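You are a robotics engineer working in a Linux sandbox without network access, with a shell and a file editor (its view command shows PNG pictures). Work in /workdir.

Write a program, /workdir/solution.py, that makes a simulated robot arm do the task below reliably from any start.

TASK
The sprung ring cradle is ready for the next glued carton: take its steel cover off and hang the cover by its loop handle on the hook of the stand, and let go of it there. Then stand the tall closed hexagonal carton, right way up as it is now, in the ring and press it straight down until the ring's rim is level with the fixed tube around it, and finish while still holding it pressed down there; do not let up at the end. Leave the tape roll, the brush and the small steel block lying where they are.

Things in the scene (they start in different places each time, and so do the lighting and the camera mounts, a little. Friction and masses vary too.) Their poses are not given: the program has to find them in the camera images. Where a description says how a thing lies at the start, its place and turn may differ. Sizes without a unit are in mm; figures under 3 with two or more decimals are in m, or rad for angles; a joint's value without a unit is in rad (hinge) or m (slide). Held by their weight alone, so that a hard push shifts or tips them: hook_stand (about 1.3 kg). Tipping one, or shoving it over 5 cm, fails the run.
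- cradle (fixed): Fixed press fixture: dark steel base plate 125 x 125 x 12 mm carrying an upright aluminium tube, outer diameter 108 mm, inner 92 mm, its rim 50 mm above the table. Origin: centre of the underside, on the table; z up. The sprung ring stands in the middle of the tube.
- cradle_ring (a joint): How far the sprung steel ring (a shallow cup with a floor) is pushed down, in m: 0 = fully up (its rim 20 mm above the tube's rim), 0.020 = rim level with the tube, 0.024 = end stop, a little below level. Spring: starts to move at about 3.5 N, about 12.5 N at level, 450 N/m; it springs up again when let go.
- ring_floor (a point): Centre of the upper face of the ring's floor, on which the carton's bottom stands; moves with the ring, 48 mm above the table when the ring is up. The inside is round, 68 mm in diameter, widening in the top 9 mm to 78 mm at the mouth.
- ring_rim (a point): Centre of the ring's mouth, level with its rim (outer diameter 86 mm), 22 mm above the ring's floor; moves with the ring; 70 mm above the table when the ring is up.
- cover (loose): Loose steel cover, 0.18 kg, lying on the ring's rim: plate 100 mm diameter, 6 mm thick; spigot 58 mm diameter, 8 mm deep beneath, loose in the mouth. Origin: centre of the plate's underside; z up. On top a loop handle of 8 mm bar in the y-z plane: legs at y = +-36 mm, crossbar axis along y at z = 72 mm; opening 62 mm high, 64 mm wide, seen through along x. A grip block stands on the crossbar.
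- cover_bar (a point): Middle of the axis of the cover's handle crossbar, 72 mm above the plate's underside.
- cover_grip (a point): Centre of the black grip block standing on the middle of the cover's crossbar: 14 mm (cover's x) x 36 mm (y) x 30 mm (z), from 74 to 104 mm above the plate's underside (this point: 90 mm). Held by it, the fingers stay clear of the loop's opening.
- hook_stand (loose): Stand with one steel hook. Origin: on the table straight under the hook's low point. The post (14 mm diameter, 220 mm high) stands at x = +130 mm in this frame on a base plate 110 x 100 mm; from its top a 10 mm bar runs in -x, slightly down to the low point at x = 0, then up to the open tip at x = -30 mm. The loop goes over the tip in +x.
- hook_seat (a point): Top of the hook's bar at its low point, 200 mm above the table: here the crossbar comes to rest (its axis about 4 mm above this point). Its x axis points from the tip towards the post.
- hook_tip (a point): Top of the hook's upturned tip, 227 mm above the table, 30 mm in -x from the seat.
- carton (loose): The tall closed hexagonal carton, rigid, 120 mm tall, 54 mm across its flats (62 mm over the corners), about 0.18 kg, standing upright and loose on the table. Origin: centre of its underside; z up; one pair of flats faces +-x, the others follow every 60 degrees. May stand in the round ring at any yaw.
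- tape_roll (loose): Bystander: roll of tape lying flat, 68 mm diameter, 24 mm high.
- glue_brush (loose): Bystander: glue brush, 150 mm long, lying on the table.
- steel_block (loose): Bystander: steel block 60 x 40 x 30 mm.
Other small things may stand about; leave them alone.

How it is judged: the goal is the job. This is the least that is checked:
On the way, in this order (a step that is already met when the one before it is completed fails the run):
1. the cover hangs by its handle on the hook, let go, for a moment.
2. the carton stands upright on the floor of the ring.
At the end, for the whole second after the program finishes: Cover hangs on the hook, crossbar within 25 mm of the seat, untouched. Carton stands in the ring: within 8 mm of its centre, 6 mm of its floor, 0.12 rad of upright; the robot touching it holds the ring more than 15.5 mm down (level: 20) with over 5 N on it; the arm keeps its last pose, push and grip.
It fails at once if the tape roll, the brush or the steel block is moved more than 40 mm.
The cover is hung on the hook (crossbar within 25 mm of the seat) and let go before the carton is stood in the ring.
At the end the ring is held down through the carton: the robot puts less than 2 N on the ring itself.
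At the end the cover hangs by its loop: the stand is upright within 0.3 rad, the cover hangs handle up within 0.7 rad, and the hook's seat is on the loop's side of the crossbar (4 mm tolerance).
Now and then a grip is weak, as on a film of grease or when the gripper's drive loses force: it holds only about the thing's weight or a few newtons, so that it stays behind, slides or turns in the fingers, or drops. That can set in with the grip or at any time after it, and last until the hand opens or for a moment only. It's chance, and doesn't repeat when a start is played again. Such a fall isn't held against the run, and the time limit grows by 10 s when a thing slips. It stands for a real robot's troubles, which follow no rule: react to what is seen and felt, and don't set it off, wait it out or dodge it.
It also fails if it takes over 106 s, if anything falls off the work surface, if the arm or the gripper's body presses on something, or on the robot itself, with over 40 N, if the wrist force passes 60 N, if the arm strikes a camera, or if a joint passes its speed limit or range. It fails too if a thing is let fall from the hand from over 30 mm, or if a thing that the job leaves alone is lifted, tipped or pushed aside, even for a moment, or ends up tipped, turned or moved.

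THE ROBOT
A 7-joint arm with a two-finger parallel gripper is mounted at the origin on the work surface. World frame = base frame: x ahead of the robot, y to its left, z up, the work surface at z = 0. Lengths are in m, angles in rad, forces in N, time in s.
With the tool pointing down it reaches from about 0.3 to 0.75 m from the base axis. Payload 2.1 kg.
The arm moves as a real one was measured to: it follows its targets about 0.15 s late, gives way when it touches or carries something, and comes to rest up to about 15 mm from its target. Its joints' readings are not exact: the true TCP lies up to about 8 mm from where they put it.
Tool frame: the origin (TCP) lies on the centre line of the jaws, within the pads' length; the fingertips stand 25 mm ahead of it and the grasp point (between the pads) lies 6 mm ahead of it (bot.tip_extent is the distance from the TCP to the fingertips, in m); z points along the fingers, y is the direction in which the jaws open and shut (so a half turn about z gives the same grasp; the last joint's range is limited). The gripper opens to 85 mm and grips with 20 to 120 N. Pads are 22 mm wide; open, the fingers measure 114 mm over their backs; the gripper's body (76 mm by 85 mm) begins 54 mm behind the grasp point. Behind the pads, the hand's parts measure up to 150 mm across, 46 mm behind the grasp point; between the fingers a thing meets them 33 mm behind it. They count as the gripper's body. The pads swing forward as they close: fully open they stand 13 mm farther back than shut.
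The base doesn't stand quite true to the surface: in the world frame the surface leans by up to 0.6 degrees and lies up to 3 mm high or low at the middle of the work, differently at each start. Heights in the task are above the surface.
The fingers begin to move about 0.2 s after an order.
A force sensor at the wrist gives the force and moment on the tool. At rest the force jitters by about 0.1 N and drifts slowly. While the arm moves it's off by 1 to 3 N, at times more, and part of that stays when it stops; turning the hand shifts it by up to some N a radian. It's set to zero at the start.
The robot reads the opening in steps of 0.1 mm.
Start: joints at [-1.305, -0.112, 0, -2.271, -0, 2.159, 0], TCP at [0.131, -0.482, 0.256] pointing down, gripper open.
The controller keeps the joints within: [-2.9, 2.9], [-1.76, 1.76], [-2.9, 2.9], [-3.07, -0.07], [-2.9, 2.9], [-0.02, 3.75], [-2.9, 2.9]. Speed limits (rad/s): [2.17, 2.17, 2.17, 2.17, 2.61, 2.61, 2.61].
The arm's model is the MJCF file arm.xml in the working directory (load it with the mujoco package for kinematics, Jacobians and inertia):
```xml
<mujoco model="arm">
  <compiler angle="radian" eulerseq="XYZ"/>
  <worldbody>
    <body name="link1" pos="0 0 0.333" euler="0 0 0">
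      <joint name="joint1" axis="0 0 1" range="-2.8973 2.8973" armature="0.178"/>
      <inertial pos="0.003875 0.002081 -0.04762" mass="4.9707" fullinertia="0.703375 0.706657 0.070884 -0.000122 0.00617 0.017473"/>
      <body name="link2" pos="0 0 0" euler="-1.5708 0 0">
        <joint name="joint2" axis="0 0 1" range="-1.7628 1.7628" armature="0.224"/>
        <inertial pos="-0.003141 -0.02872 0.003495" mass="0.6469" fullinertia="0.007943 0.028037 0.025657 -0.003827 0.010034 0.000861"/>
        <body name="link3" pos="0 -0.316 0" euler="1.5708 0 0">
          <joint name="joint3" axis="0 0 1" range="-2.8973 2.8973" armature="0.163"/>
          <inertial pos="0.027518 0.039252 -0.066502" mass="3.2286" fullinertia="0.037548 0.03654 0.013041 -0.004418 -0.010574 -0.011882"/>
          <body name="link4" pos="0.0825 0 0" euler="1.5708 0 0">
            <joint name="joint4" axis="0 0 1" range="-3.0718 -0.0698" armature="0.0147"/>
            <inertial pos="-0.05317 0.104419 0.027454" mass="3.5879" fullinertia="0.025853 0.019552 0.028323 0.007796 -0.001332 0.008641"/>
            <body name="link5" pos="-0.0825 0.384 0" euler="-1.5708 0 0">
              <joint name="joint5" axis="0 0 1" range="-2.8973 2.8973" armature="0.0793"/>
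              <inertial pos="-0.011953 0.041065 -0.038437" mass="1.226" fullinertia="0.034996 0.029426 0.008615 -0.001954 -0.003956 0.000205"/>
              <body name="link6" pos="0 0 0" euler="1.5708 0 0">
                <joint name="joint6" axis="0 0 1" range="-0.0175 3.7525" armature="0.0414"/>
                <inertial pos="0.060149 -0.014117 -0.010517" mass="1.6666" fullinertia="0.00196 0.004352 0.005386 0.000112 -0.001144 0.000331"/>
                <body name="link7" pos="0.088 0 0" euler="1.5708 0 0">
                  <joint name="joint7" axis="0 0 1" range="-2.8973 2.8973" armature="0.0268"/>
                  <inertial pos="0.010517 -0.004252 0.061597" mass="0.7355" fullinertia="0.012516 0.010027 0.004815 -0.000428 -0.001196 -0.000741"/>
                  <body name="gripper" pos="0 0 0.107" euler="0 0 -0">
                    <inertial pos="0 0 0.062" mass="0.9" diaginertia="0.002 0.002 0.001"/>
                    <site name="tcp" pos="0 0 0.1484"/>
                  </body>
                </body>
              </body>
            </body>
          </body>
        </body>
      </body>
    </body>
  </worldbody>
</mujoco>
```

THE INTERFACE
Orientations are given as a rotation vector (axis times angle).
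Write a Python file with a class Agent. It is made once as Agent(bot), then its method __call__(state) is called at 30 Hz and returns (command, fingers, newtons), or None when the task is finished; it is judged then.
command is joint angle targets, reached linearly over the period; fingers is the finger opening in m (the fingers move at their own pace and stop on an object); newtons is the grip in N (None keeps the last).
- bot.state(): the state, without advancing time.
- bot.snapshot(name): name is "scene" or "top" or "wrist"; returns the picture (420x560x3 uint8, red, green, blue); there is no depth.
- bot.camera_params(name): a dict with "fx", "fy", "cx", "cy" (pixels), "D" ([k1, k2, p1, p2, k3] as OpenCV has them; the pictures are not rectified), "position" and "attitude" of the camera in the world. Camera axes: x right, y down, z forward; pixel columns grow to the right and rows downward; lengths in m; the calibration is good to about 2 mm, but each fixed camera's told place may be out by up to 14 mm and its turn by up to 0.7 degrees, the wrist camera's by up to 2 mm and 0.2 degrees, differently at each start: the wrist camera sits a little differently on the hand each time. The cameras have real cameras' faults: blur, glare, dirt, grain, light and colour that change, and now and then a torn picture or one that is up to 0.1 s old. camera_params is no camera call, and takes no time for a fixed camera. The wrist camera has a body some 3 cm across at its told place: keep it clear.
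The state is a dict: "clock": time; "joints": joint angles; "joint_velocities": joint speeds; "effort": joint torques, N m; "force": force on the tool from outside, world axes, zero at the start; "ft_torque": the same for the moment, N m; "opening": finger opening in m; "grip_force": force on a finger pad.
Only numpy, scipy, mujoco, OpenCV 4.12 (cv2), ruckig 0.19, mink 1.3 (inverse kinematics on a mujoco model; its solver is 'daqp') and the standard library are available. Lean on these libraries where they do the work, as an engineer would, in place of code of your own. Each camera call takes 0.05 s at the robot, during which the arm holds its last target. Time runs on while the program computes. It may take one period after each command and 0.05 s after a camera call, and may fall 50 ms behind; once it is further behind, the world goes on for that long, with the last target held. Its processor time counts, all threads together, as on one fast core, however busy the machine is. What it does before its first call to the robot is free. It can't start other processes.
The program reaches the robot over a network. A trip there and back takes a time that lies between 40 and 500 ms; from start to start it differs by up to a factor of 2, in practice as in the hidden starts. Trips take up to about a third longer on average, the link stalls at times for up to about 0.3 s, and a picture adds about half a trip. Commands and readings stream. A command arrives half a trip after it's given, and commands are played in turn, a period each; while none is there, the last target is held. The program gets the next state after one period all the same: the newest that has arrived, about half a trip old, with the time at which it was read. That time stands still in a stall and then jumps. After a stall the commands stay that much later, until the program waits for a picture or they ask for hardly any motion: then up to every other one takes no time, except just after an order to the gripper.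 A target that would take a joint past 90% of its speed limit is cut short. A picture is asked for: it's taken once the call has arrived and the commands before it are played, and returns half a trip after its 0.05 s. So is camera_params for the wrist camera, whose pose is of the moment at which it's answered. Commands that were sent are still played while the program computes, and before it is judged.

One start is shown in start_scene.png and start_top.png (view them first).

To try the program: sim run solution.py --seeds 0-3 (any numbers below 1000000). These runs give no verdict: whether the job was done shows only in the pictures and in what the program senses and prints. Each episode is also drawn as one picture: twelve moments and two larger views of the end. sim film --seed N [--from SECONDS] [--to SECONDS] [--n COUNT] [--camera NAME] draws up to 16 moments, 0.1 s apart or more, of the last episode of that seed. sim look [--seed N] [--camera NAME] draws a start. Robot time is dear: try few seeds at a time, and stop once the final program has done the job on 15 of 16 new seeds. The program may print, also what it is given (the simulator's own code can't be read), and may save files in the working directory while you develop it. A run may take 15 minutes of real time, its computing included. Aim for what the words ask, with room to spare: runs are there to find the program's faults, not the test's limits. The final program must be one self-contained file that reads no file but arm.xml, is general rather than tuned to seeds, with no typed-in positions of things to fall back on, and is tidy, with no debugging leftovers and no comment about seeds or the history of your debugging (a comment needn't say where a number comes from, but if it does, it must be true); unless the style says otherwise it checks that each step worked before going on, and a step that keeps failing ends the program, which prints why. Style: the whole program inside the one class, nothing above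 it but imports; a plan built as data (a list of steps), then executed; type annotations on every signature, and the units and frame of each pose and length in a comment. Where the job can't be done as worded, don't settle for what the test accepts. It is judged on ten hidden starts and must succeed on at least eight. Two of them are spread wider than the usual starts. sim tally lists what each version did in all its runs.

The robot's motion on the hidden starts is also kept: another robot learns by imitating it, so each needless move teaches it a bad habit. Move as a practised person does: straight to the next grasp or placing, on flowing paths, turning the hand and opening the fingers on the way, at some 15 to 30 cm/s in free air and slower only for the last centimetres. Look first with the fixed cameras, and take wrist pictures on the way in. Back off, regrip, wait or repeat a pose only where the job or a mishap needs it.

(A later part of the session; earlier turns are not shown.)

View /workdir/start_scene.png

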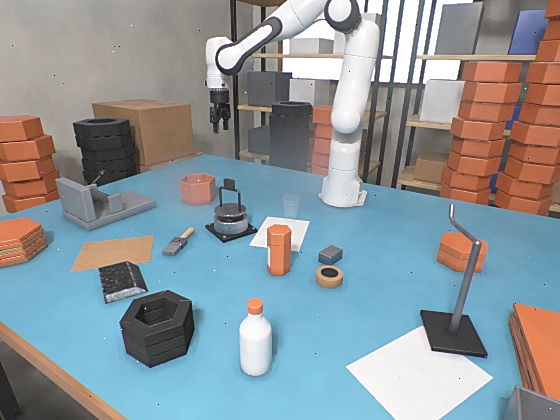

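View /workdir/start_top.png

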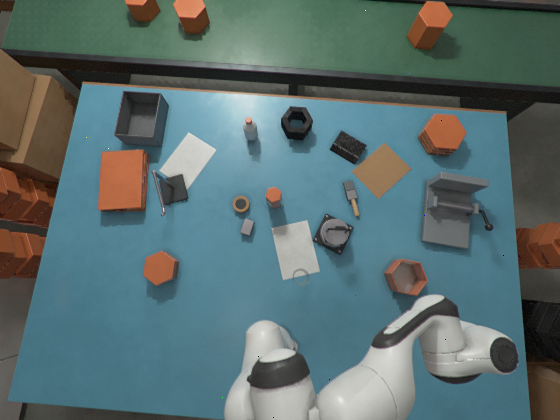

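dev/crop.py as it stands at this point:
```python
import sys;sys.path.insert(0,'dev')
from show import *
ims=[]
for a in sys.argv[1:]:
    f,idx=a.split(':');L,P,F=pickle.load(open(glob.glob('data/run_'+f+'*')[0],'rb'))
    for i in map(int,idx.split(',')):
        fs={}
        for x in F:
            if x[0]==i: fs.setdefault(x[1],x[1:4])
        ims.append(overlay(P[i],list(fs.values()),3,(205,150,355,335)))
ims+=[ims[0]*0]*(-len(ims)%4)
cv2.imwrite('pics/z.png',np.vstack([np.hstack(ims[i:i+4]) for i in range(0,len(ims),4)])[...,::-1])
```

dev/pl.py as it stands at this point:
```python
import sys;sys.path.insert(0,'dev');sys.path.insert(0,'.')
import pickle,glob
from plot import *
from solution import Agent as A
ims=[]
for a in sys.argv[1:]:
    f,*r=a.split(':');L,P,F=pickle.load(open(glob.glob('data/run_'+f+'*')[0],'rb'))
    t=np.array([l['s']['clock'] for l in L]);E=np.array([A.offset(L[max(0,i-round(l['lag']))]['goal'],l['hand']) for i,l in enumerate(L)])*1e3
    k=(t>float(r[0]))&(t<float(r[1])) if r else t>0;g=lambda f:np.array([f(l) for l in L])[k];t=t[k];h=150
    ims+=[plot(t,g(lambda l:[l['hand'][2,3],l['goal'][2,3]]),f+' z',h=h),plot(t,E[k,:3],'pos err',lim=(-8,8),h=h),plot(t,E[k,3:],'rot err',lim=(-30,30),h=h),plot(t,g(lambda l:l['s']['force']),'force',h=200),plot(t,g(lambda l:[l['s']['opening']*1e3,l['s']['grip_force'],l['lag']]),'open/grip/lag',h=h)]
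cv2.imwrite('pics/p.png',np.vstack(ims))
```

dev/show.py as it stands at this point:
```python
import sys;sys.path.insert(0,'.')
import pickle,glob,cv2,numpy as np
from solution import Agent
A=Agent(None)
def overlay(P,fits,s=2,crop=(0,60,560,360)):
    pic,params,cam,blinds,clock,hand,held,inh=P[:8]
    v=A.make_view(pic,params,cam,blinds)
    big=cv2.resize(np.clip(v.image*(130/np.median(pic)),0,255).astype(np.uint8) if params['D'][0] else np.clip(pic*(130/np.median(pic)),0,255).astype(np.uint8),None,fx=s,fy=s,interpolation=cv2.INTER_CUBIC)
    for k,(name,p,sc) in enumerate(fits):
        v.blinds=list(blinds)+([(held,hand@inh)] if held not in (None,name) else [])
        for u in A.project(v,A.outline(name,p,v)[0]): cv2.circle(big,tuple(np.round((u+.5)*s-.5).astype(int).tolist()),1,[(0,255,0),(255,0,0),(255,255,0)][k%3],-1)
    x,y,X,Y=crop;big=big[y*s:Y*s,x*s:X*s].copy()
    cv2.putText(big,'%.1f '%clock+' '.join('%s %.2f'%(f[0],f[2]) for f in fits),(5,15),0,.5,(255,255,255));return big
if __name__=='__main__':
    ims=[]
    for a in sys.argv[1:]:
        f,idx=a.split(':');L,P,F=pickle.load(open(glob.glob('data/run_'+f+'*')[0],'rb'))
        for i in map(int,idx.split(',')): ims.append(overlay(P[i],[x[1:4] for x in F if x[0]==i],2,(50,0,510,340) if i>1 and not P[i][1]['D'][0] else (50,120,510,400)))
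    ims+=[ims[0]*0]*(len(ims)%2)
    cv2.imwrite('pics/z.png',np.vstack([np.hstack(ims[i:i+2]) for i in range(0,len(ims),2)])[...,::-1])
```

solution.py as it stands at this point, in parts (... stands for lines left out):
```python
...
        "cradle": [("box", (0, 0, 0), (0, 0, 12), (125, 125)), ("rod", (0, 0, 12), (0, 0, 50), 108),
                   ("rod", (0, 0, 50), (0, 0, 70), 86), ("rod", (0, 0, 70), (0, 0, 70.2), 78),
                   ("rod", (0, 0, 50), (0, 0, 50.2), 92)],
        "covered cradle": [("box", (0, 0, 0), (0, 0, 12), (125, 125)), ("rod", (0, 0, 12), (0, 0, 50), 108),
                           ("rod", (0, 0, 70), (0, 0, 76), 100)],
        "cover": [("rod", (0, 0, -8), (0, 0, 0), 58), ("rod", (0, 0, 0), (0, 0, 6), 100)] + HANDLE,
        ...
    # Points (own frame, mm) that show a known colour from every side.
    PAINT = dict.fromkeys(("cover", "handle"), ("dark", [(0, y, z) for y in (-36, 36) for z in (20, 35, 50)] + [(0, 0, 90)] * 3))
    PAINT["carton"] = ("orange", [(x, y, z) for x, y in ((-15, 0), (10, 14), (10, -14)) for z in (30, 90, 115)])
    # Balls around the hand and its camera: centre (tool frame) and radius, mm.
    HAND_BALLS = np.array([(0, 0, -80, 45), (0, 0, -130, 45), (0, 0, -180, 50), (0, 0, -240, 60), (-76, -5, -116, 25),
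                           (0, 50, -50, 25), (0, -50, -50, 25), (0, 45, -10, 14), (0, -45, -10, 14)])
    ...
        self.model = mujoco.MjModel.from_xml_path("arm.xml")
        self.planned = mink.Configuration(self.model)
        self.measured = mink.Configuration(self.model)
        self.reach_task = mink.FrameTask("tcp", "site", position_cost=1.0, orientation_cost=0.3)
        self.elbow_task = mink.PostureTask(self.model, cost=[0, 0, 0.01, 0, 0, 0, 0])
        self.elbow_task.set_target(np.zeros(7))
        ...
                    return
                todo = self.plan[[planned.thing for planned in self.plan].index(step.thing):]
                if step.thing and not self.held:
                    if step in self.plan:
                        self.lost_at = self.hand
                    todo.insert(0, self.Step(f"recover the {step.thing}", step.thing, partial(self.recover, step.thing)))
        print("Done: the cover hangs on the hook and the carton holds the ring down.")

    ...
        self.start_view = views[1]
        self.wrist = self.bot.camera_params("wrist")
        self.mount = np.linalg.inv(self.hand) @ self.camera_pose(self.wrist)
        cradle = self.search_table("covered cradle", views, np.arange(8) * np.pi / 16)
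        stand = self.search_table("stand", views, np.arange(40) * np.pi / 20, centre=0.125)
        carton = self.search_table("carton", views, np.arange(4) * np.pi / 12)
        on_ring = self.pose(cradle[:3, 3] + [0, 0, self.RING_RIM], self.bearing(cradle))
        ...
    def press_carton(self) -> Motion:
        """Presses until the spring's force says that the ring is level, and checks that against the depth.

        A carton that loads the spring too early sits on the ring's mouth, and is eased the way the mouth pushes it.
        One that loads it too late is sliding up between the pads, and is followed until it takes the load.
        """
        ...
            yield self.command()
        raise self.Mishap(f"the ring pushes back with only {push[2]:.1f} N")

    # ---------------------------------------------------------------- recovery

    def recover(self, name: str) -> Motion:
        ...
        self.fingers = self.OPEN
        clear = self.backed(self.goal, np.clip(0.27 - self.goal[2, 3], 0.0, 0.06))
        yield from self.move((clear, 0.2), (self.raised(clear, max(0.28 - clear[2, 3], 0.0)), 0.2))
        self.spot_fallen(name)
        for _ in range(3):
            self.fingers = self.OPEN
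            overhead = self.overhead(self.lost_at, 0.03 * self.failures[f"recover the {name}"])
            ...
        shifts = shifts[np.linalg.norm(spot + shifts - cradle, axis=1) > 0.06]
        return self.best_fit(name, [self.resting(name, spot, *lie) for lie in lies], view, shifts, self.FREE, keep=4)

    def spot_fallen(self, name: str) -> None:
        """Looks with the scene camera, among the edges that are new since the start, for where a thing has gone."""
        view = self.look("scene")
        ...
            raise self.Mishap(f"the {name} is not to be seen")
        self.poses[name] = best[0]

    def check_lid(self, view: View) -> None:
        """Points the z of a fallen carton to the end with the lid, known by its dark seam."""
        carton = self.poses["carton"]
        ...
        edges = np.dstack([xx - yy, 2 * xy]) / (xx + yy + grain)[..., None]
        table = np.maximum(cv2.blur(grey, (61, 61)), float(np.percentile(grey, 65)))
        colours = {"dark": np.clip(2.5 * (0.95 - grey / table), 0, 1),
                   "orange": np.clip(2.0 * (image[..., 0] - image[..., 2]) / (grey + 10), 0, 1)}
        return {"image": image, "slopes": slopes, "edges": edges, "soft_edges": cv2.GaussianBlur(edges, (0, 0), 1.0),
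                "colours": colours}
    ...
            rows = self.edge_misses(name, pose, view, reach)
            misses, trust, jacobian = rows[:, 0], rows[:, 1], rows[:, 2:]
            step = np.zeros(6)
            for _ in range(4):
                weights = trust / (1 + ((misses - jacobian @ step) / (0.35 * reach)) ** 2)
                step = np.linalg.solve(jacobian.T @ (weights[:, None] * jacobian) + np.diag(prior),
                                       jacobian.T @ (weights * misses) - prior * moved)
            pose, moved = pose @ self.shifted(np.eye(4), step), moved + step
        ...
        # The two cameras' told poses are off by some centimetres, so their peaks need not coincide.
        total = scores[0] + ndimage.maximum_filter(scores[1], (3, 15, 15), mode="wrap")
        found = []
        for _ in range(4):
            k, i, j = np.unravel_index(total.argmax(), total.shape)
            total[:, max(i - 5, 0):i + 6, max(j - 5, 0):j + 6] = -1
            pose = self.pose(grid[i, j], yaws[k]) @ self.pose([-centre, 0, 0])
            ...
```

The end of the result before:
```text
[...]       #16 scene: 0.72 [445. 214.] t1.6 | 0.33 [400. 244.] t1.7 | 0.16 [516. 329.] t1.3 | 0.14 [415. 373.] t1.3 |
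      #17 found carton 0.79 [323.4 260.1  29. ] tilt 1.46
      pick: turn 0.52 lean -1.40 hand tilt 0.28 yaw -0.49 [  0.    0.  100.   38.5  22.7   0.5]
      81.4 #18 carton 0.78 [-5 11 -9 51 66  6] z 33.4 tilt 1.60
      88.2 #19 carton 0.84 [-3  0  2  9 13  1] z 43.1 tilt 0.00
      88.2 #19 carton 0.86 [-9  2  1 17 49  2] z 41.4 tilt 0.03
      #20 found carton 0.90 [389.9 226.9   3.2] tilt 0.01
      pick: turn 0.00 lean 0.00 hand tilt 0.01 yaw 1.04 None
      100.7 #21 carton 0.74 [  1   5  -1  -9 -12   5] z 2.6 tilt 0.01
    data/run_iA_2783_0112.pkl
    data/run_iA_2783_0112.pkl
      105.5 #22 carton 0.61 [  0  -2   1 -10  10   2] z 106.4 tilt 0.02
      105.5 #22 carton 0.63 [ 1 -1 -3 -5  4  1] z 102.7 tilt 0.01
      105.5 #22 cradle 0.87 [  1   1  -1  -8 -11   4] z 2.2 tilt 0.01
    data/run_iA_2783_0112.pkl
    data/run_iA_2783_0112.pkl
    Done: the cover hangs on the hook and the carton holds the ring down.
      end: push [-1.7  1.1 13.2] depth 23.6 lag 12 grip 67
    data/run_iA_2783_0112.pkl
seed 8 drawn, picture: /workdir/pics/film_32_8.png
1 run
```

```bash
cd /workdir; python dev/crop.py iB_2541:11,12,25,26;  python dev/pl.py iB_2541:46:52 iB_2541:88:92; cat > dev/t17.py <<'E'
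import pickle,glob,numpy as np
np.set_printoptions(precision=2,suppress=True,linewidth=170)
L,P,F=pickle.load(open(glob.glob('data/run_iD_2267*')[0],'rb'))
for l in L[::20]:
    if l['s']['clock']>17: print(round(l['s']['clock'],1),l['s']['joints'],l['cmd']-l['s']['joints'],l['goal'][:3,3],l['hand'][:3,3],l['s']['force'])
E
python dev/t17.py
```

View /workdir/pics/z.png

View /workdir/pics/p.png

```text
17.8 [-0.85  0.29 -0.   -2.36  1.01  2.49 -2.27] [-0.01  0.05 -0.    0.06 -0.06 -0.07  0.03] [ 0.39 -0.33  0.06] [ 0.39 -0.33  0.07] [-2.9   0.11 -0.49]
18.5 [-0.83  0.36 -0.   -2.31  0.99  2.46 -2.28] [ 0.03  0.05 -0.    0.03  0.05  0.04 -0.04] [ 0.41 -0.32  0.03] [ 0.4  -0.32  0.04] [-2.96  0.25 -0.2 ]
19.2 [-0.81  0.41 -0.   -2.29  1.02  2.48 -2.3 ] [ 0.    0.01  0.    0.01  0.03  0.02 -0.03] [ 0.41 -0.32  0.03] [ 0.41 -0.32  0.03] [-2.99 -0.13 -0.78]
19.9 [-0.82  0.39 -0.   -2.29  1.01  2.47 -2.28] [-0.06 -0.19  0.   -0.06 -0.15 -0.12  0.15] [ 0.39 -0.33  0.1 ] [ 0.41 -0.32  0.04] [-2.54  0.84 -3.34]
20.5 [-0.88  0.15 -0.   -2.33  0.83  2.33 -2.1 ] [-0.01 -0.14 -0.    0.   -0.17 -0.07  0.18] [ 0.38 -0.34  0.19] [ 0.39 -0.33  0.14] [-3.15 -0.47 -2.28]
21.2 [-0.84  0.02  0.   -2.33  0.54  2.28 -1.79] [ 0.12  0.02 -0.01  0.06 -0.39 -0.01  0.41] [ 0.4  -0.33  0.19] [ 0.39 -0.33  0.19] [-2.51  0.21 -1.96]
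21.9 [-0.67  0.04  0.   -2.26  0.    2.26 -1.24] [ 0.12  0.11 -0.01  0.16 -0.29 -0.21  0.3 ] [ 0.42 -0.32  0.19] [ 0.41 -0.32  0.19] [-2.32  0.21 -1.33]
22.5 [-0.51  0.17  0.   -2.09 -0.34  2.02 -0.89] [ 0.14  0.2  -0.01  0.24 -0.2  -0.32  0.19] [ 0.43 -0.31  0.19] [ 0.42 -0.31  0.19] [-2.49 -0.11 -1.19]
23.2 [-0.35  0.4   0.   -1.84 -0.55  1.66 -0.68] [ 0.1   0.26 -0.    0.29 -0.15 -0.36  0.07] [ 0.45 -0.29  0.19] [ 0.44 -0.3   0.19] [-1.3   1.22 -1.5 ]
23.9 [-0.24  0.68  0.   -1.55 -0.71  1.3  -0.61] [ 0.01  0.13 -0.01  0.1  -0.02 -0.04  0.03] [ 0.46 -0.29  0.16] [ 0.45 -0.29  0.18] [-1.18  1.   -1.62]
25.0 [-0.23  0.8   0.   -1.46 -0.72  1.27 -0.57] [-0.    0.02 -0.   -0.    0.    0.01  0.01] [ 0.45 -0.29  0.14] [ 0.46 -0.29  0.15] [-1.28  0.87 -1.82]
25.7 [-0.23  0.82 -0.   -1.48 -0.72  1.3  -0.56] [-0.    0.01 -0.    0.01  0.01  0.02  0.01] [ 0.45 -0.29  0.13] [ 0.45 -0.29  0.13] [-1.42  0.76 -2.22]
26.4 [-0.23  0.82 -0.   -1.48 -0.72  1.31 -0.56] [-0.01  0.01 -0.    0.02  0.02  0.01  0.01] [ 0.45 -0.29  0.12] [ 0.45 -0.29  0.13] [-1.32  1.14 -1.72]
27.0 [-0.24  0.83 -0.   -1.48 -0.72  1.32 -0.55] [-0.01  0.02 -0.    0.03  0.01  0.    0.01] [ 0.45 -0.29  0.12] [ 0.45 -0.29  0.12] [-1.21  0.95 -1.94]
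27.7 [-0.24  0.83 -0.   -1.48 -0.72  1.33 -0.55] [-0.01 -0.    0.   -0.    0.01 -0.01 -0.01] [ 0.45 -0.29  0.12] [ 0.45 -0.29  0.12] [-1.06  1.45  2.54]
28.3 [-0.24  0.83 -0.   -1.47 -0.72  1.33 -0.55] [ 0.06  0.1  -0.01  0.24  0.03 -0.15 -0.07] [ 0.49 -0.27  0.14] [ 0.45 -0.29  0.12] [-1.91  0.54 -0.56]
29.0 [-0.17  0.89  0.   -1.25 -0.7   1.17 -0.62] [ 0.02  0.01 -0.    0.14  0.01 -0.13 -0.06] [ 0.52 -0.26  0.21] [ 0.5  -0.26  0.17] [-1.37  0.79 -0.36]
29.7 [-0.18  0.87  0.   -1.12 -0.67  1.08 -0.63] [-0.07 -0.11  0.   -0.07  0.14  0.09  0.15] [ 0.52 -0.27  0.23] [ 0.52 -0.26  0.22] [-1.8   1.03 -0.72]
30.3 [-0.27  0.76  0.   -1.16 -0.51  1.18 -0.46] [-0.07 -0.15  0.   -0.15  0.13  0.16  0.15] [ 0.51 -0.28  0.25] [ 0.52 -0.28  0.24] [-1.15  0.72 -0.2 ]
31.0 [-0.36  0.6   0.   -1.3  -0.35  1.35 -0.28] [-0.06 -0.16  0.   -0.18  0.11  0.19  0.12] [ 0.51 -0.3   0.27] [ 0.51 -0.29  0.26] [-0.8   0.85 -0.28]
31.7 [-0.45  0.42 -0.   -1.49 -0.21  1.57 -0.14] [-0.06 -0.15  0.   -0.19  0.11  0.21  0.09] [ 0.51 -0.31  0.28] [ 0.51 -0.31  0.27] [-0.97  0.74  0.02]
32.3 [-0.53  0.25 -0.   -1.69 -0.09  1.81 -0.04] [-0.05 -0.12  0.   -0.16  0.1   0.19  0.06] [ 0.51 -0.32  0.3 ] [ 0.51 -0.32  0.29] [-1.16  0.56 -0.32]
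33.6 [-0.57  0.15 -0.   -1.83 -0.01  1.97  0.01] [-0.01 -0.04  0.   -0.07  0.02  0.07 -0.13] [ 0.5  -0.32  0.29] [ 0.5  -0.33  0.3 ] [-0.83  0.68 -0.02]
34.3 [-0.57  0.13 -0.   -1.92 -0.01  2.04 -0.23] [-0.01 -0.05  0.   -0.12  0.02  0.11 -0.3 ] [ 0.48 -0.31  0.26] [ 0.49 -0.32  0.28] [-1.61  0.81 -0.62]
35.0 [-0.57  0.09 -0.   -2.07 -0.01  2.16 -0.63] [-0.01 -0.04  0.   -0.11  0.02  0.1  -0.3 ] [ 0.46 -0.3   0.22] [ 0.47 -0.31  0.24] [-1.62  0.54  0.15]
35.6 [-0.57  0.07 -0.   -2.18 -0.    2.26 -1.01] [-0.01  0.02  0.   -0.07  0.02  0.13 -0.19] [ 0.45 -0.29  0.18] [ 0.46 -0.29  0.21] [-2.32  0.34  0.1 ]
36.7 [-0.57  0.11 -0.   -2.26 -0.    2.39 -1.17] [-0.    0.01  0.    0.    0.02  0.03 -0.03] [ 0.45 -0.29  0.16] [ 0.45 -0.29  0.17] [-2.65  0.16 -0.08]
37.4 [-0.57  0.16 -0.   -2.27 -0.    2.43 -1.18] [ 0.    0.07 -0.   -0.   -0.    0.1  -0.02] [ 0.45 -0.29  0.11] [ 0.45 -0.29  0.14] [-2.57  0.93 -0.34]
38.1 [-0.57  0.23 -0.   -2.27 -0.    2.51 -1.18] [ 0.    0.   -0.   -0.   -0.01  0.02 -0.01] [ 0.45 -0.29  0.11] [ 0.45 -0.29  0.11] [-2.54  0.26 -0.18]
38.7 [-0.57  0.22 -0.   -2.27 -0.    2.51 -1.18] [ 0.01 -0.14 -0.    0.04 -0.01 -0.19 -0.01] [ 0.45 -0.29  0.18] [ 0.46 -0.29  0.11] [-2.43  0.35  0.04]
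39.4 [-0.55  0.   -0.   -2.17 -0.    2.2  -1.19] [ 0.18  0.02 -0.    0.09 -0.   -0.1  -0.23] [ 0.51 -0.2   0.26] [ 0.46 -0.29  0.25] [-3.3  -1.02  1.05]
40.1 [-0.27  0.05  0.02 -2.06 -0.    2.13 -1.5 ] [ 0.2   0.16 -0.02  0.24  0.   -0.1  -0.36] [ 0.61 -0.05  0.27] [ 0.55 -0.14  0.27] [-2.77 -1.39 -0.84]
40.7 [ 0.01  0.28  0.02 -1.74 -0.    2.04 -1.97] [ 0.15  0.31 -0.02  0.49  0.01 -0.21 -0.41] [0.71 0.11 0.27] [0.64 0.01 0.27] [-3.   -2.36 -1.62]
41.4 [ 0.2   0.71  0.02 -1.06 -0.    1.78 -2.5 ] [-0.03 -0.12 -0.01 -0.25  0.04  0.13 -0.21] [0.82 0.27 0.27] [0.73 0.16 0.27] [-1.53 -0.88 -0.85]
42.1 [-0.02  0.56 -0.04 -1.51  0.09  1.98 -2.68] [-0.28 -0.38 -0.02 -0.8   0.2   0.43 -0.02] [0.85 0.32 0.28] [ 0.68 -0.02  0.18] [ 1.24 -4.53 -1.33]
43.8 [-0.13  0.18 -0.02 -2.28  0.19  2.53 -2.73] [ 0.07  0.25  0.23  0.47 -0.29 -0.25 -0.02] [0.85 0.32 0.27] [ 0.55 -0.07  0.13] [-2.1  -3.54 -2.25]
45.5 [-0.02  0.17 -0.15 -2.25  0.27  2.54 -2.72] [ 0.    0.08  0.06  0.13 -0.08 -0.05 -0.01] [0.85 0.32 0.27] [ 0.56 -0.08  0.15] [-1.87  0.77 -1.72]
46.6 [-0.02  0.29 -0.11 -2.04  0.19  2.42 -2.69] [ 0.14 -0.13 -0.22 -0.22  0.13  0.18 -0.01] [0.85 0.32 0.28] [ 0.61 -0.06  0.16] [-1.79  2.3  -0.83]
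```

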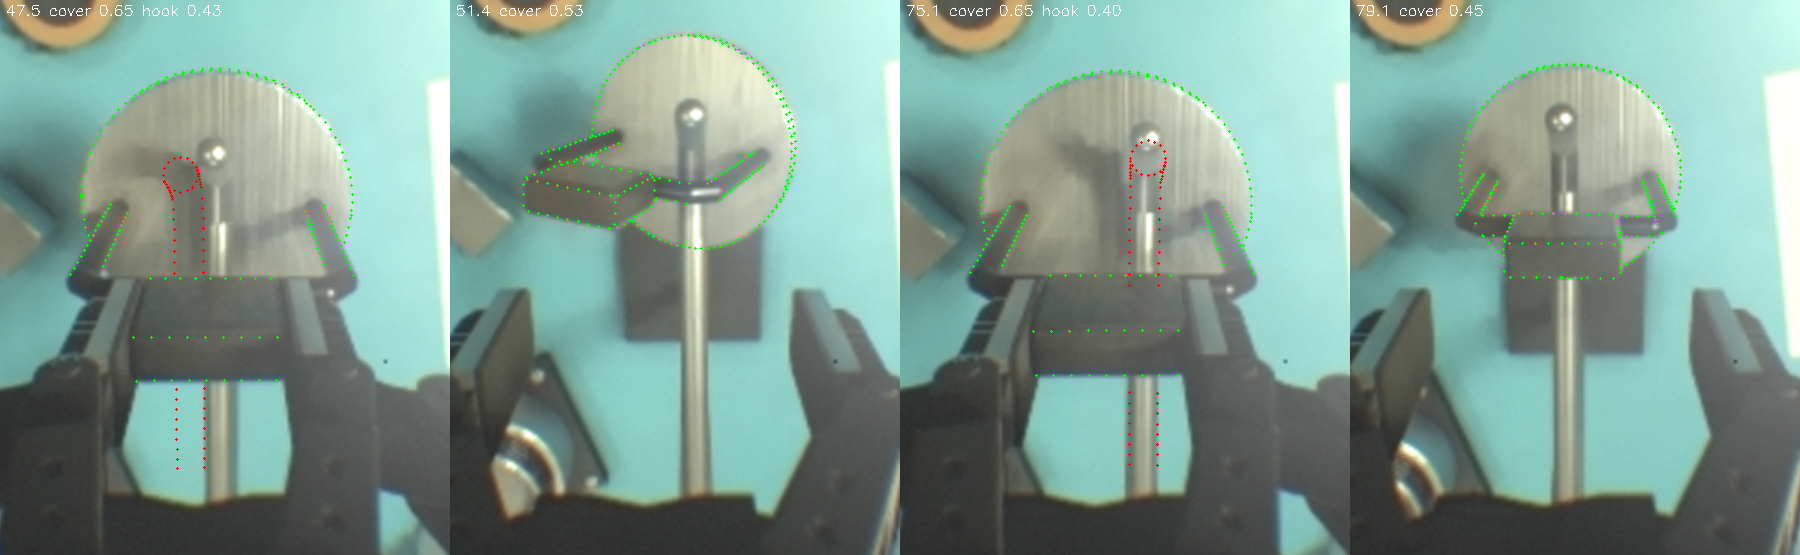

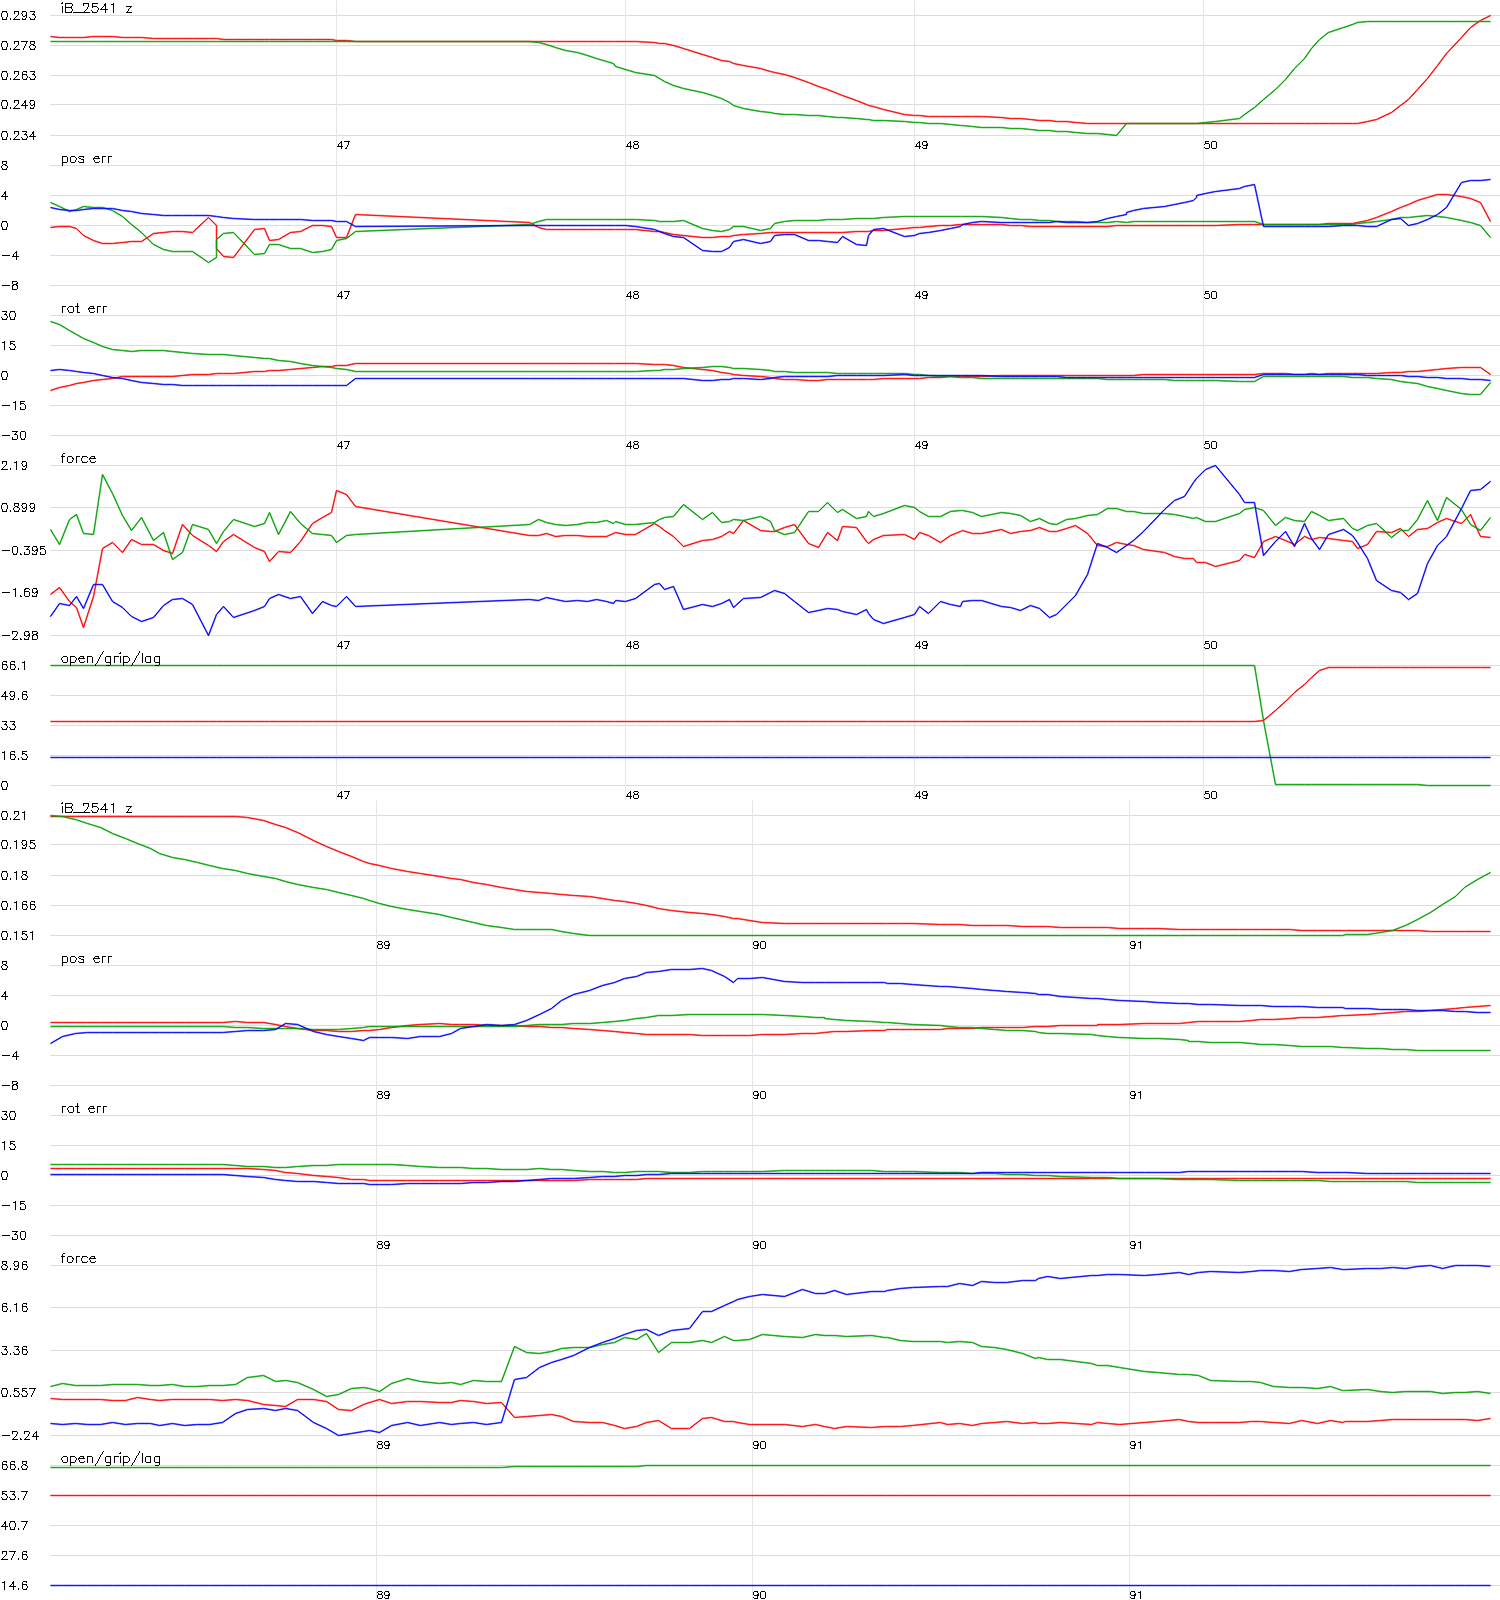

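```bash
cd /workdir; python - <<'E'
exec(open('dev/ed.py').read())
rep('''        stand = self.search_table("stand", views, np.arange(40) * np.pi / 20, centre=0.125)''','''        # The hand can only thread a hook whose tip points more towards the robot than away.
        stand = self.search_table("stand", views, np.linspace(-np.pi / 2, np.pi / 2, 31), centre=0.125)''')
rep('''        for _ in range(4):
            k, i, j = np.unravel_index(total.argmax(), total.shape)
            total[:, max''','''        for _ in range(6):
            k, i, j = np.unravel_index(total.argmax(), total.shape)
            total[max(k - 3, 0):k + 4, max''')
rep('orientation_cost=0.3)','orientation_cost=0.3, lm_damping=1.0)')
rep('''    # Balls around''','''    PAINT["hook"] = ("grey", [(x, y, 195 + x * 2 / 13) for x in (55, 65, 75) for y in (-2, 0, 2)])
    # Balls around''')
rep('''                   "orange": np''','''                   "grey": np.clip(1 - 6.0 * (1 - image[..., 0] / (grey + 1)), 0, 1),  # as against the blue table
                   "orange": np''')
between('''        A carton that loads the spring too early''','    # ---------------------------------------------------------------- recovery','''        A carton that loads the spring too early sits on the ring's mouth: it is lifted and moved the way the mouth
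        pushed it. One that loads it too late is sliding up between the pads, and is followed until it takes the load.
        """
        # Heights of the TCP: with the carton on the ring's floor, and the lowest that a sliding carton explains.
        standing = self.goal[2, 3]
        lowest = self.poses["cradle"][2, 3] + self.RING_FLOOR - self.TRAVEL + self.HOLD["carton"] - 0.022
        expected = level = standing - self.TRAVEL
        full = self.PRELOAD + self.RATE * self.TRAVEL
        steady = caught = nudges = 0
        for _ in range(round(10.0 / self.PERIOD)):
            push = self.push()
            loaded = push[2] > self.PRELOAD + 1.0
            felt = self.hand[2, 3] - (full - push[2]) / self.RATE  # where the spring's force puts the level
            caught = caught + 1 if loaded and felt > expected + 0.0065 else 0
            if caught == 8:
                nudges += 1
                if nudges == 3:
                    raise self.Mishap("it is caught on the ring's mouth")
                nudge = np.r_[0.003 * push[:2] / np.linalg.norm(push[:2]), standing - self.goal[2, 3]]
                again, self.load = self.pose(nudge) @ self.goal, -self.WEIGHT
                yield from self.move((self.raised(again, 0.022), self.SLOW))
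                yield from self.move((again, 0.03))
                continue
            if loaded and not caught:
                level = felt - np.clip((felt - expected) / 2, 0.0, 0.0015)
            elif not loaded and self.hand[2, 3] < level + self.TRAVEL / 2:
                level = self.hand[2, 3] - self.TRAVEL / 2
            to_go = max(self.goal[2, 3] - max(level, lowest), 0.0)
            self.goal = self.raised(self.goal, -min(to_go, 0.025 * self.PERIOD))
            self.load = max(full - self.RATE * to_go, 0.0) - self.WEIGHT
            steady = steady + 1 if not caught and push[2] > full - 0.5 and self.hand[2, 3] < level + 0.001 else 0
            if steady == 10:
                return
            yield self.command()
        raise self.Mishap(f"the ring pushes back with only {self.push()[2]:.1f} N")

''')
between('    def spot_fallen','    def check_lid','''    def best_lie(self, name: str, view: View, loose: list[tuple[np.ndarray, float]], radius: float) -> tuple[np.ndarray, float]:
        """The best of the `loose` fits and of those on a fixture, give or take `radius`, with its merit."""
        def rated(pose: np.ndarray, score: float) -> tuple[np.ndarray, float]:
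            """Less for a thing that is mostly hidden; and any round thing matches the cover's plate."""
            if name == "cover":
                score = min(score, self.match("handle", pose, view, self.grid(0.0), soft=False)[0] + 0.1)
            return pose, score * min(len(self.outline(name, pose, view)[0]) / (0.3 * len(self.shapes[name].points)), 1.0)

        cradle = self.poses["cradle"]
        if name == "cover":
            fixtures = [self.turned(self.raised(cradle, self.RING_RIM), np.pi / 2), self.on_hook()]
        else:
            upright = self.turned(self.raised(cradle, self.RING_FLOOR), np.pi / 6)
            fixtures = [upright, [self.shifted(pose, np.array([0, 0, 0.006, 0.25 * np.cos(way), 0.25 * np.sin(way), 0]))
                                  for pose in upright[::4] for way in np.arange(8) * np.pi / 4]]
        caught = [self.best_fit(name, guesses, view, self.grid(radius, step=0.003), self.FREE) for guesses in fixtures]
        return max((rated(*fit) for fit in loose + caught), key=lambda fit: fit[1])

    def spot_fallen(self, name: str) -> None:
        """Looks with the scene camera for where a thing has gone; edges that were there at the start do not count."""
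        view = self.look("scene")
        new = {key: vars(view)[key] - vars(self.start_view)[key] for key in ("edges", "soft_edges")}
        spots = self.lost_at[:2, 3] + np.array(list(product((-0.17, 0.0, 0.17), repeat=2)))
        loose = [self.sweep(name, SimpleNamespace(**{**vars(view), **new}), spot) for spot in spots]
        pose, merit = self.best_lie(name, view, loose, 0.04)
        if merit > 0.35:
            self.lost_at = pose @ self.pose([0, 0, 0.04])

    def search_fallen(self, name: str, view: View) -> None:
        """Finds a lost thing in a wrist picture from overhead."""
        pose, merit = self.best_lie(name, view, [self.sweep(name, view, self.lost_at[:2, 3])], 0.024)
        if merit < 0.35:
            raise self.Mishap(f"the {name} is not to be seen")
        self.poses[name] = pose

''')
rep('''        self.spot_fallen(name)
''','''        if self.failures[f"recover the {name}"] % 2 == 0:
            self.spot_fallen(name)
''') if 0 else 0
rep('''                    if step in self.plan:
                        self.lost_at = self.hand
''','''                    if step in self.plan:
                        self.lost_at = self.hand
''')
save()
E
cat > dev/t18.py <<'E'
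import sys;sys.path.insert(0,'dev');sys.path.insert(0,'.')
from show import *
from types import SimpleNamespace as NS
np.set_printoptions(precision=1,suppress=True,linewidth=200,sign='+')
ims=[]
for f in sorted(glob.glob('data/run_[d-z]*')):
    L,P,F=pickle.load(open(f,'rb'))
    for i,name in sorted({x[:2] for x in F}):
        if name!='hook': continue
        A.hand,A.held,A.in_hand=P[i][5:8];A.poses=dict(P[i][8]);v=A.make_view(*P[i][:4]);A.measure_in_hand(v);st=A.poses['stand'];d=A.without_highlights(v)
        m=NS(**vars(v));m.edges=(v.edges+d.edges)/2;m.soft_edges=(v.soft_edges+d.soft_edges)/2;m.slopes=[(a+b)/2 for a,b in zip(v.slopes,d.slopes)];out=f[9:16]+' #%2d'%i
        for w in (v,d,m):
            r=[]
            for y in np.arange(-.018,.019,.006):
                p,s=A.best_fit('hook',[st@A.pose([0,y,0],t) for t in (-.06,-.03,0,.03,.06)],w,A.grid(.004),A.SLIDING,2);r.append((s,(np.linalg.inv(st)@p)[:2,3]*1e3,p))
            r.sort(key=lambda x:-x[0]);o=[x for x in r if abs(x[1][1]-r[0][1][1])>3.5]
            out+=' | %.2f %s next %.2f'%(r[0][0],r[0][1],o[0][0] if o else 0)
        print(out);ims.append(overlay(P[i],[('hook',r[0][2],0)],3,(240,160,320,330)))
ims+=[ims[0]*0]*(-len(ims)%8)
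cv2.imwrite('pics/z.png',np.vstack([np.hstack(ims[i:i+8]) for i in range(0,len(ims),8)])[...,::-1])
E
cat > dev/t19.py <<'E'
import sys;sys.path.insert(0,'dev');sys.path.insert(0,'.')
from show import *
import time
np.set_printoptions(precision=3,suppress=True,linewidth=200)
S=[]
for f in sorted(glob.glob('data/probe*')):
    d=pickle.load(open(f,'rb'));S.append((f,[(d[n][1],d[n+'_p'],A.camera_pose(d[n+'_p']),[]) for n in('top','scene')]))
for f in sorted(glob.glob('data/run_%s*'%sys.argv[1])): S.append((f,[p[:4] for p in pickle.load(open(f,'rb'))[1][:2]]))
for f,ps in S:
    vs=[A.make_view(*p) for p in ps];out=f[5:20].ljust(16);t=time.process_time()
    for name,yaws,c in (("covered cradle",np.arange(8)*np.pi/16,0),("stand",np.linspace(-np.pi/2,np.pi/2,31),.125),("carton",np.arange(4)*np.pi/12,0)):
        r=[];o=A.refine;A.refine=lambda *a:(r.append(o(*a)),r[-1])[1];p=A.search_table(name,vs,yaws,c);del A.refine
        sc=[(a[1]+b[1],a[0]) for a,b in zip(r[::2],r[1::2])];sc.sort(key=lambda x:-x[0]);oth=[s for s,q in sc if np.linalg.norm((q-sc[0][1])[:2,3])>.06]
        out+=' | %s %+.2f: %.2f/%.2f'%(p[:2,3],A.yaw(p),sc[0][0],oth[0] if oth else 0)
    print(out,'%.1fs'%(time.process_time()-t))
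E
export OMP_NUM_THREADS=1; python dev/t19.py '[di]' & python dev/t18.py > /tmp/o18; wait; cat /tmp/o18
```

View /workdir/pics/z.png

```text
probe_0_990.pkl  | [0.56  0.247] +0.36: 1.47/0.94 | [ 0.599 -0.299] +0.41: 1.42/0.90 | [ 0.534 -0.014] +0.52: 1.54/0.76 3.0s
probe_1_992.pkl  | [ 0.462 -0.366] +1.17: 1.30/0.89 | [0.506 0.319] -0.25: 1.38/0.84 | [ 0.611 -0.084] +0.20: 1.51/0.49 2.9s
probe_2_1706.pk  | [0.497 0.236] +0.08: 1.47/0.88 | [ 0.583 -0.313] -0.09: 1.49/0.93 | [ 0.612 -0.088] +0.56: 1.53/0.59 2.5s
probe_3_1707.pk  | [ 0.437 -0.172] +1.40: 1.40/0.79 | [0.484 0.052] -0.08: 1.47/0.88 | [0.508 0.294] +0.55: 1.39/0.55 2.4s
probe_4_1705.pk  | [0.561 0.073] +1.23: 1.42/0.91 | [0.477 0.275] +0.14: 1.51/0.76 | [ 0.491 -0.361] +0.26: 1.53/0.64 2.4s
probe_5_1703.pk  | [0.64  0.018] +1.25: 1.34/0.79 | [0.512 0.297] -0.66: 1.45/1.04 | [ 0.427 -0.261] +0.79: 1.34/0.51 2.9s
probe_6_2708.pk  | [ 0.464 -0.282] +1.48: 1.36/0.79 | [ 0.485 -0.018] -0.21: 1.45/0.00 | [0.555 0.419] -0.06: 1.12/0.67 3.1s
probe_7_2711.pk  | [ 0.484 -0.403] +1.35: 1.43/0.83 | [0.509 0.382] +0.38: 1.52/0.82 | [0.453 0.011] +0.76: 1.46/0.60 3.0s
run_d_2485_0088  | [0.56  0.247] +0.36: 1.47/0.95 | [ 0.599 -0.299] +0.41: 1.43/0.91 | [ 0.534 -0.014] +0.52: 1.54/0.75 3.1s
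run_d_2522_0065  | [ 0.437 -0.172] +1.40: 1.40/0.79 | [0.484 0.052] -0.08: 1.47/0.88 | [0.508 0.294] +0.55: 1.39/0.55 3.1s
run_d_2556_0012  | [0.497 0.236] +0.07: 1.48/0.89 | [ 0.583 -0.314] -0.09: 1.50/0.92 | [ 0.611 -0.088] +0.56: 1.53/0.58 3.0s
run_d_2847_0088  | [ 0.464 -0.281] +1.48: 1.37/0.80 | [ 0.485 -0.018] -0.21: 1.44/0.00 | [0.557 0.42 ] -0.16: 1.20/0.65 2.8s
run_iA_2655_012  | [ 0.462 -0.366] +1.17: 1.29/0.89 | [0.506 0.319] -0.25: 1.40/0.83 | [ 0.611 -0.084] +0.19: 1.50/0.47 2.7s
run_iA_2783_011  | [ 0.578 -0.036] +0.22: 1.50/0.88 | [ 0.4   -0.351] -0.61: 1.54/0.98 | [0.452 0.333] +0.13: 1.48/0.57 2.9s
run_iB_2541_012  | [0.64  0.018] +1.25: 1.31/0.80 | [0.512 0.298] -0.66: 1.46/0.80 | [ 0.427 -0.261] +0.79: 1.34/0.54 2.9s
run_iC_2485_008  | [0.56  0.247] +0.36: 1.47/0.95 | [ 0.599 -0.299] +0.41: 1.43/0.91 | [ 0.534 -0.014] +0.52: 1.54/0.75 2.8s
run_iD_2267_015  | [ 0.484 -0.403] +1.35: 1.43/0.83 | [0.509 0.382] +0.38: 1.52/0.82 | [0.453 0.011] +0.76: 1.46/0.62 2.8s
d_2485_ # 4 | 0.50 [-4.4 +4. ] next 0.35 | 0.40 [-4.6 +4.1] next 0.32 | 0.51 [-1.7 +4. ] next 0.38
d_2522_ # 4 | 0.74 [+3.5 +2.6] next 0.36 | 0.50 [+3.3 +2.8] next 0.19 | 0.69 [+3.4 +2.7] next 0.32
d_2556_ # 4 | 0.44 [+3.9 +3.4] next 0.43 | 0.47 [+4.6 +1.7] next 0.25 | 0.47 [-2.3 -1.4] next 0.42
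d_2847_ # 4 | 0.26 [+3.2 +2. ] next 0.22 | 0.14 [+0.7 +2.1] next 0.06 | 0.26 [+0.3 +2. ] next 0.21
iA_2655 # 9 | 0.59 [+1.  -1.5] next 0.33 | 0.54 [-2.5 -0.5] next 0.24 | 0.55 [-0.3 -1.4] next 0.28
iA_2783 #10 | 0.54 [-3.6 +0.9] next 0.35 | 0.30 [ -1.3 +24. ] next 0.23 | 0.47 [-3.6 +0.7] next 0.33
iB_2541 #11 | 0.43 [+3.  +4.1] next 0.40 | 0.43 [+2.1 +3.3] next 0.27 | 0.46 [+6.  -5.9] next 0.45
iB_2541 #25 | 0.47 [ +0.  +13.4] next 0.47 | 0.33 [ +0.6 +11.4] next 0.17 | 0.41 [ -0.3 +13. ] next 0.40
iC_2485 # 4 | 0.53 [-2.5 +3.3] next 0.36 | 0.39 [-4.6 +3.4] next 0.23 | 0.49 [-4.4 +3.4] next 0.31
iC_2485 # 8 | 0.50 [ +0.4 -14.6] next 0.07 | 0.31 [ +0.1 -14.4] next -0.12 | 0.45 [ +0.4 -14.4] next 0.01
```

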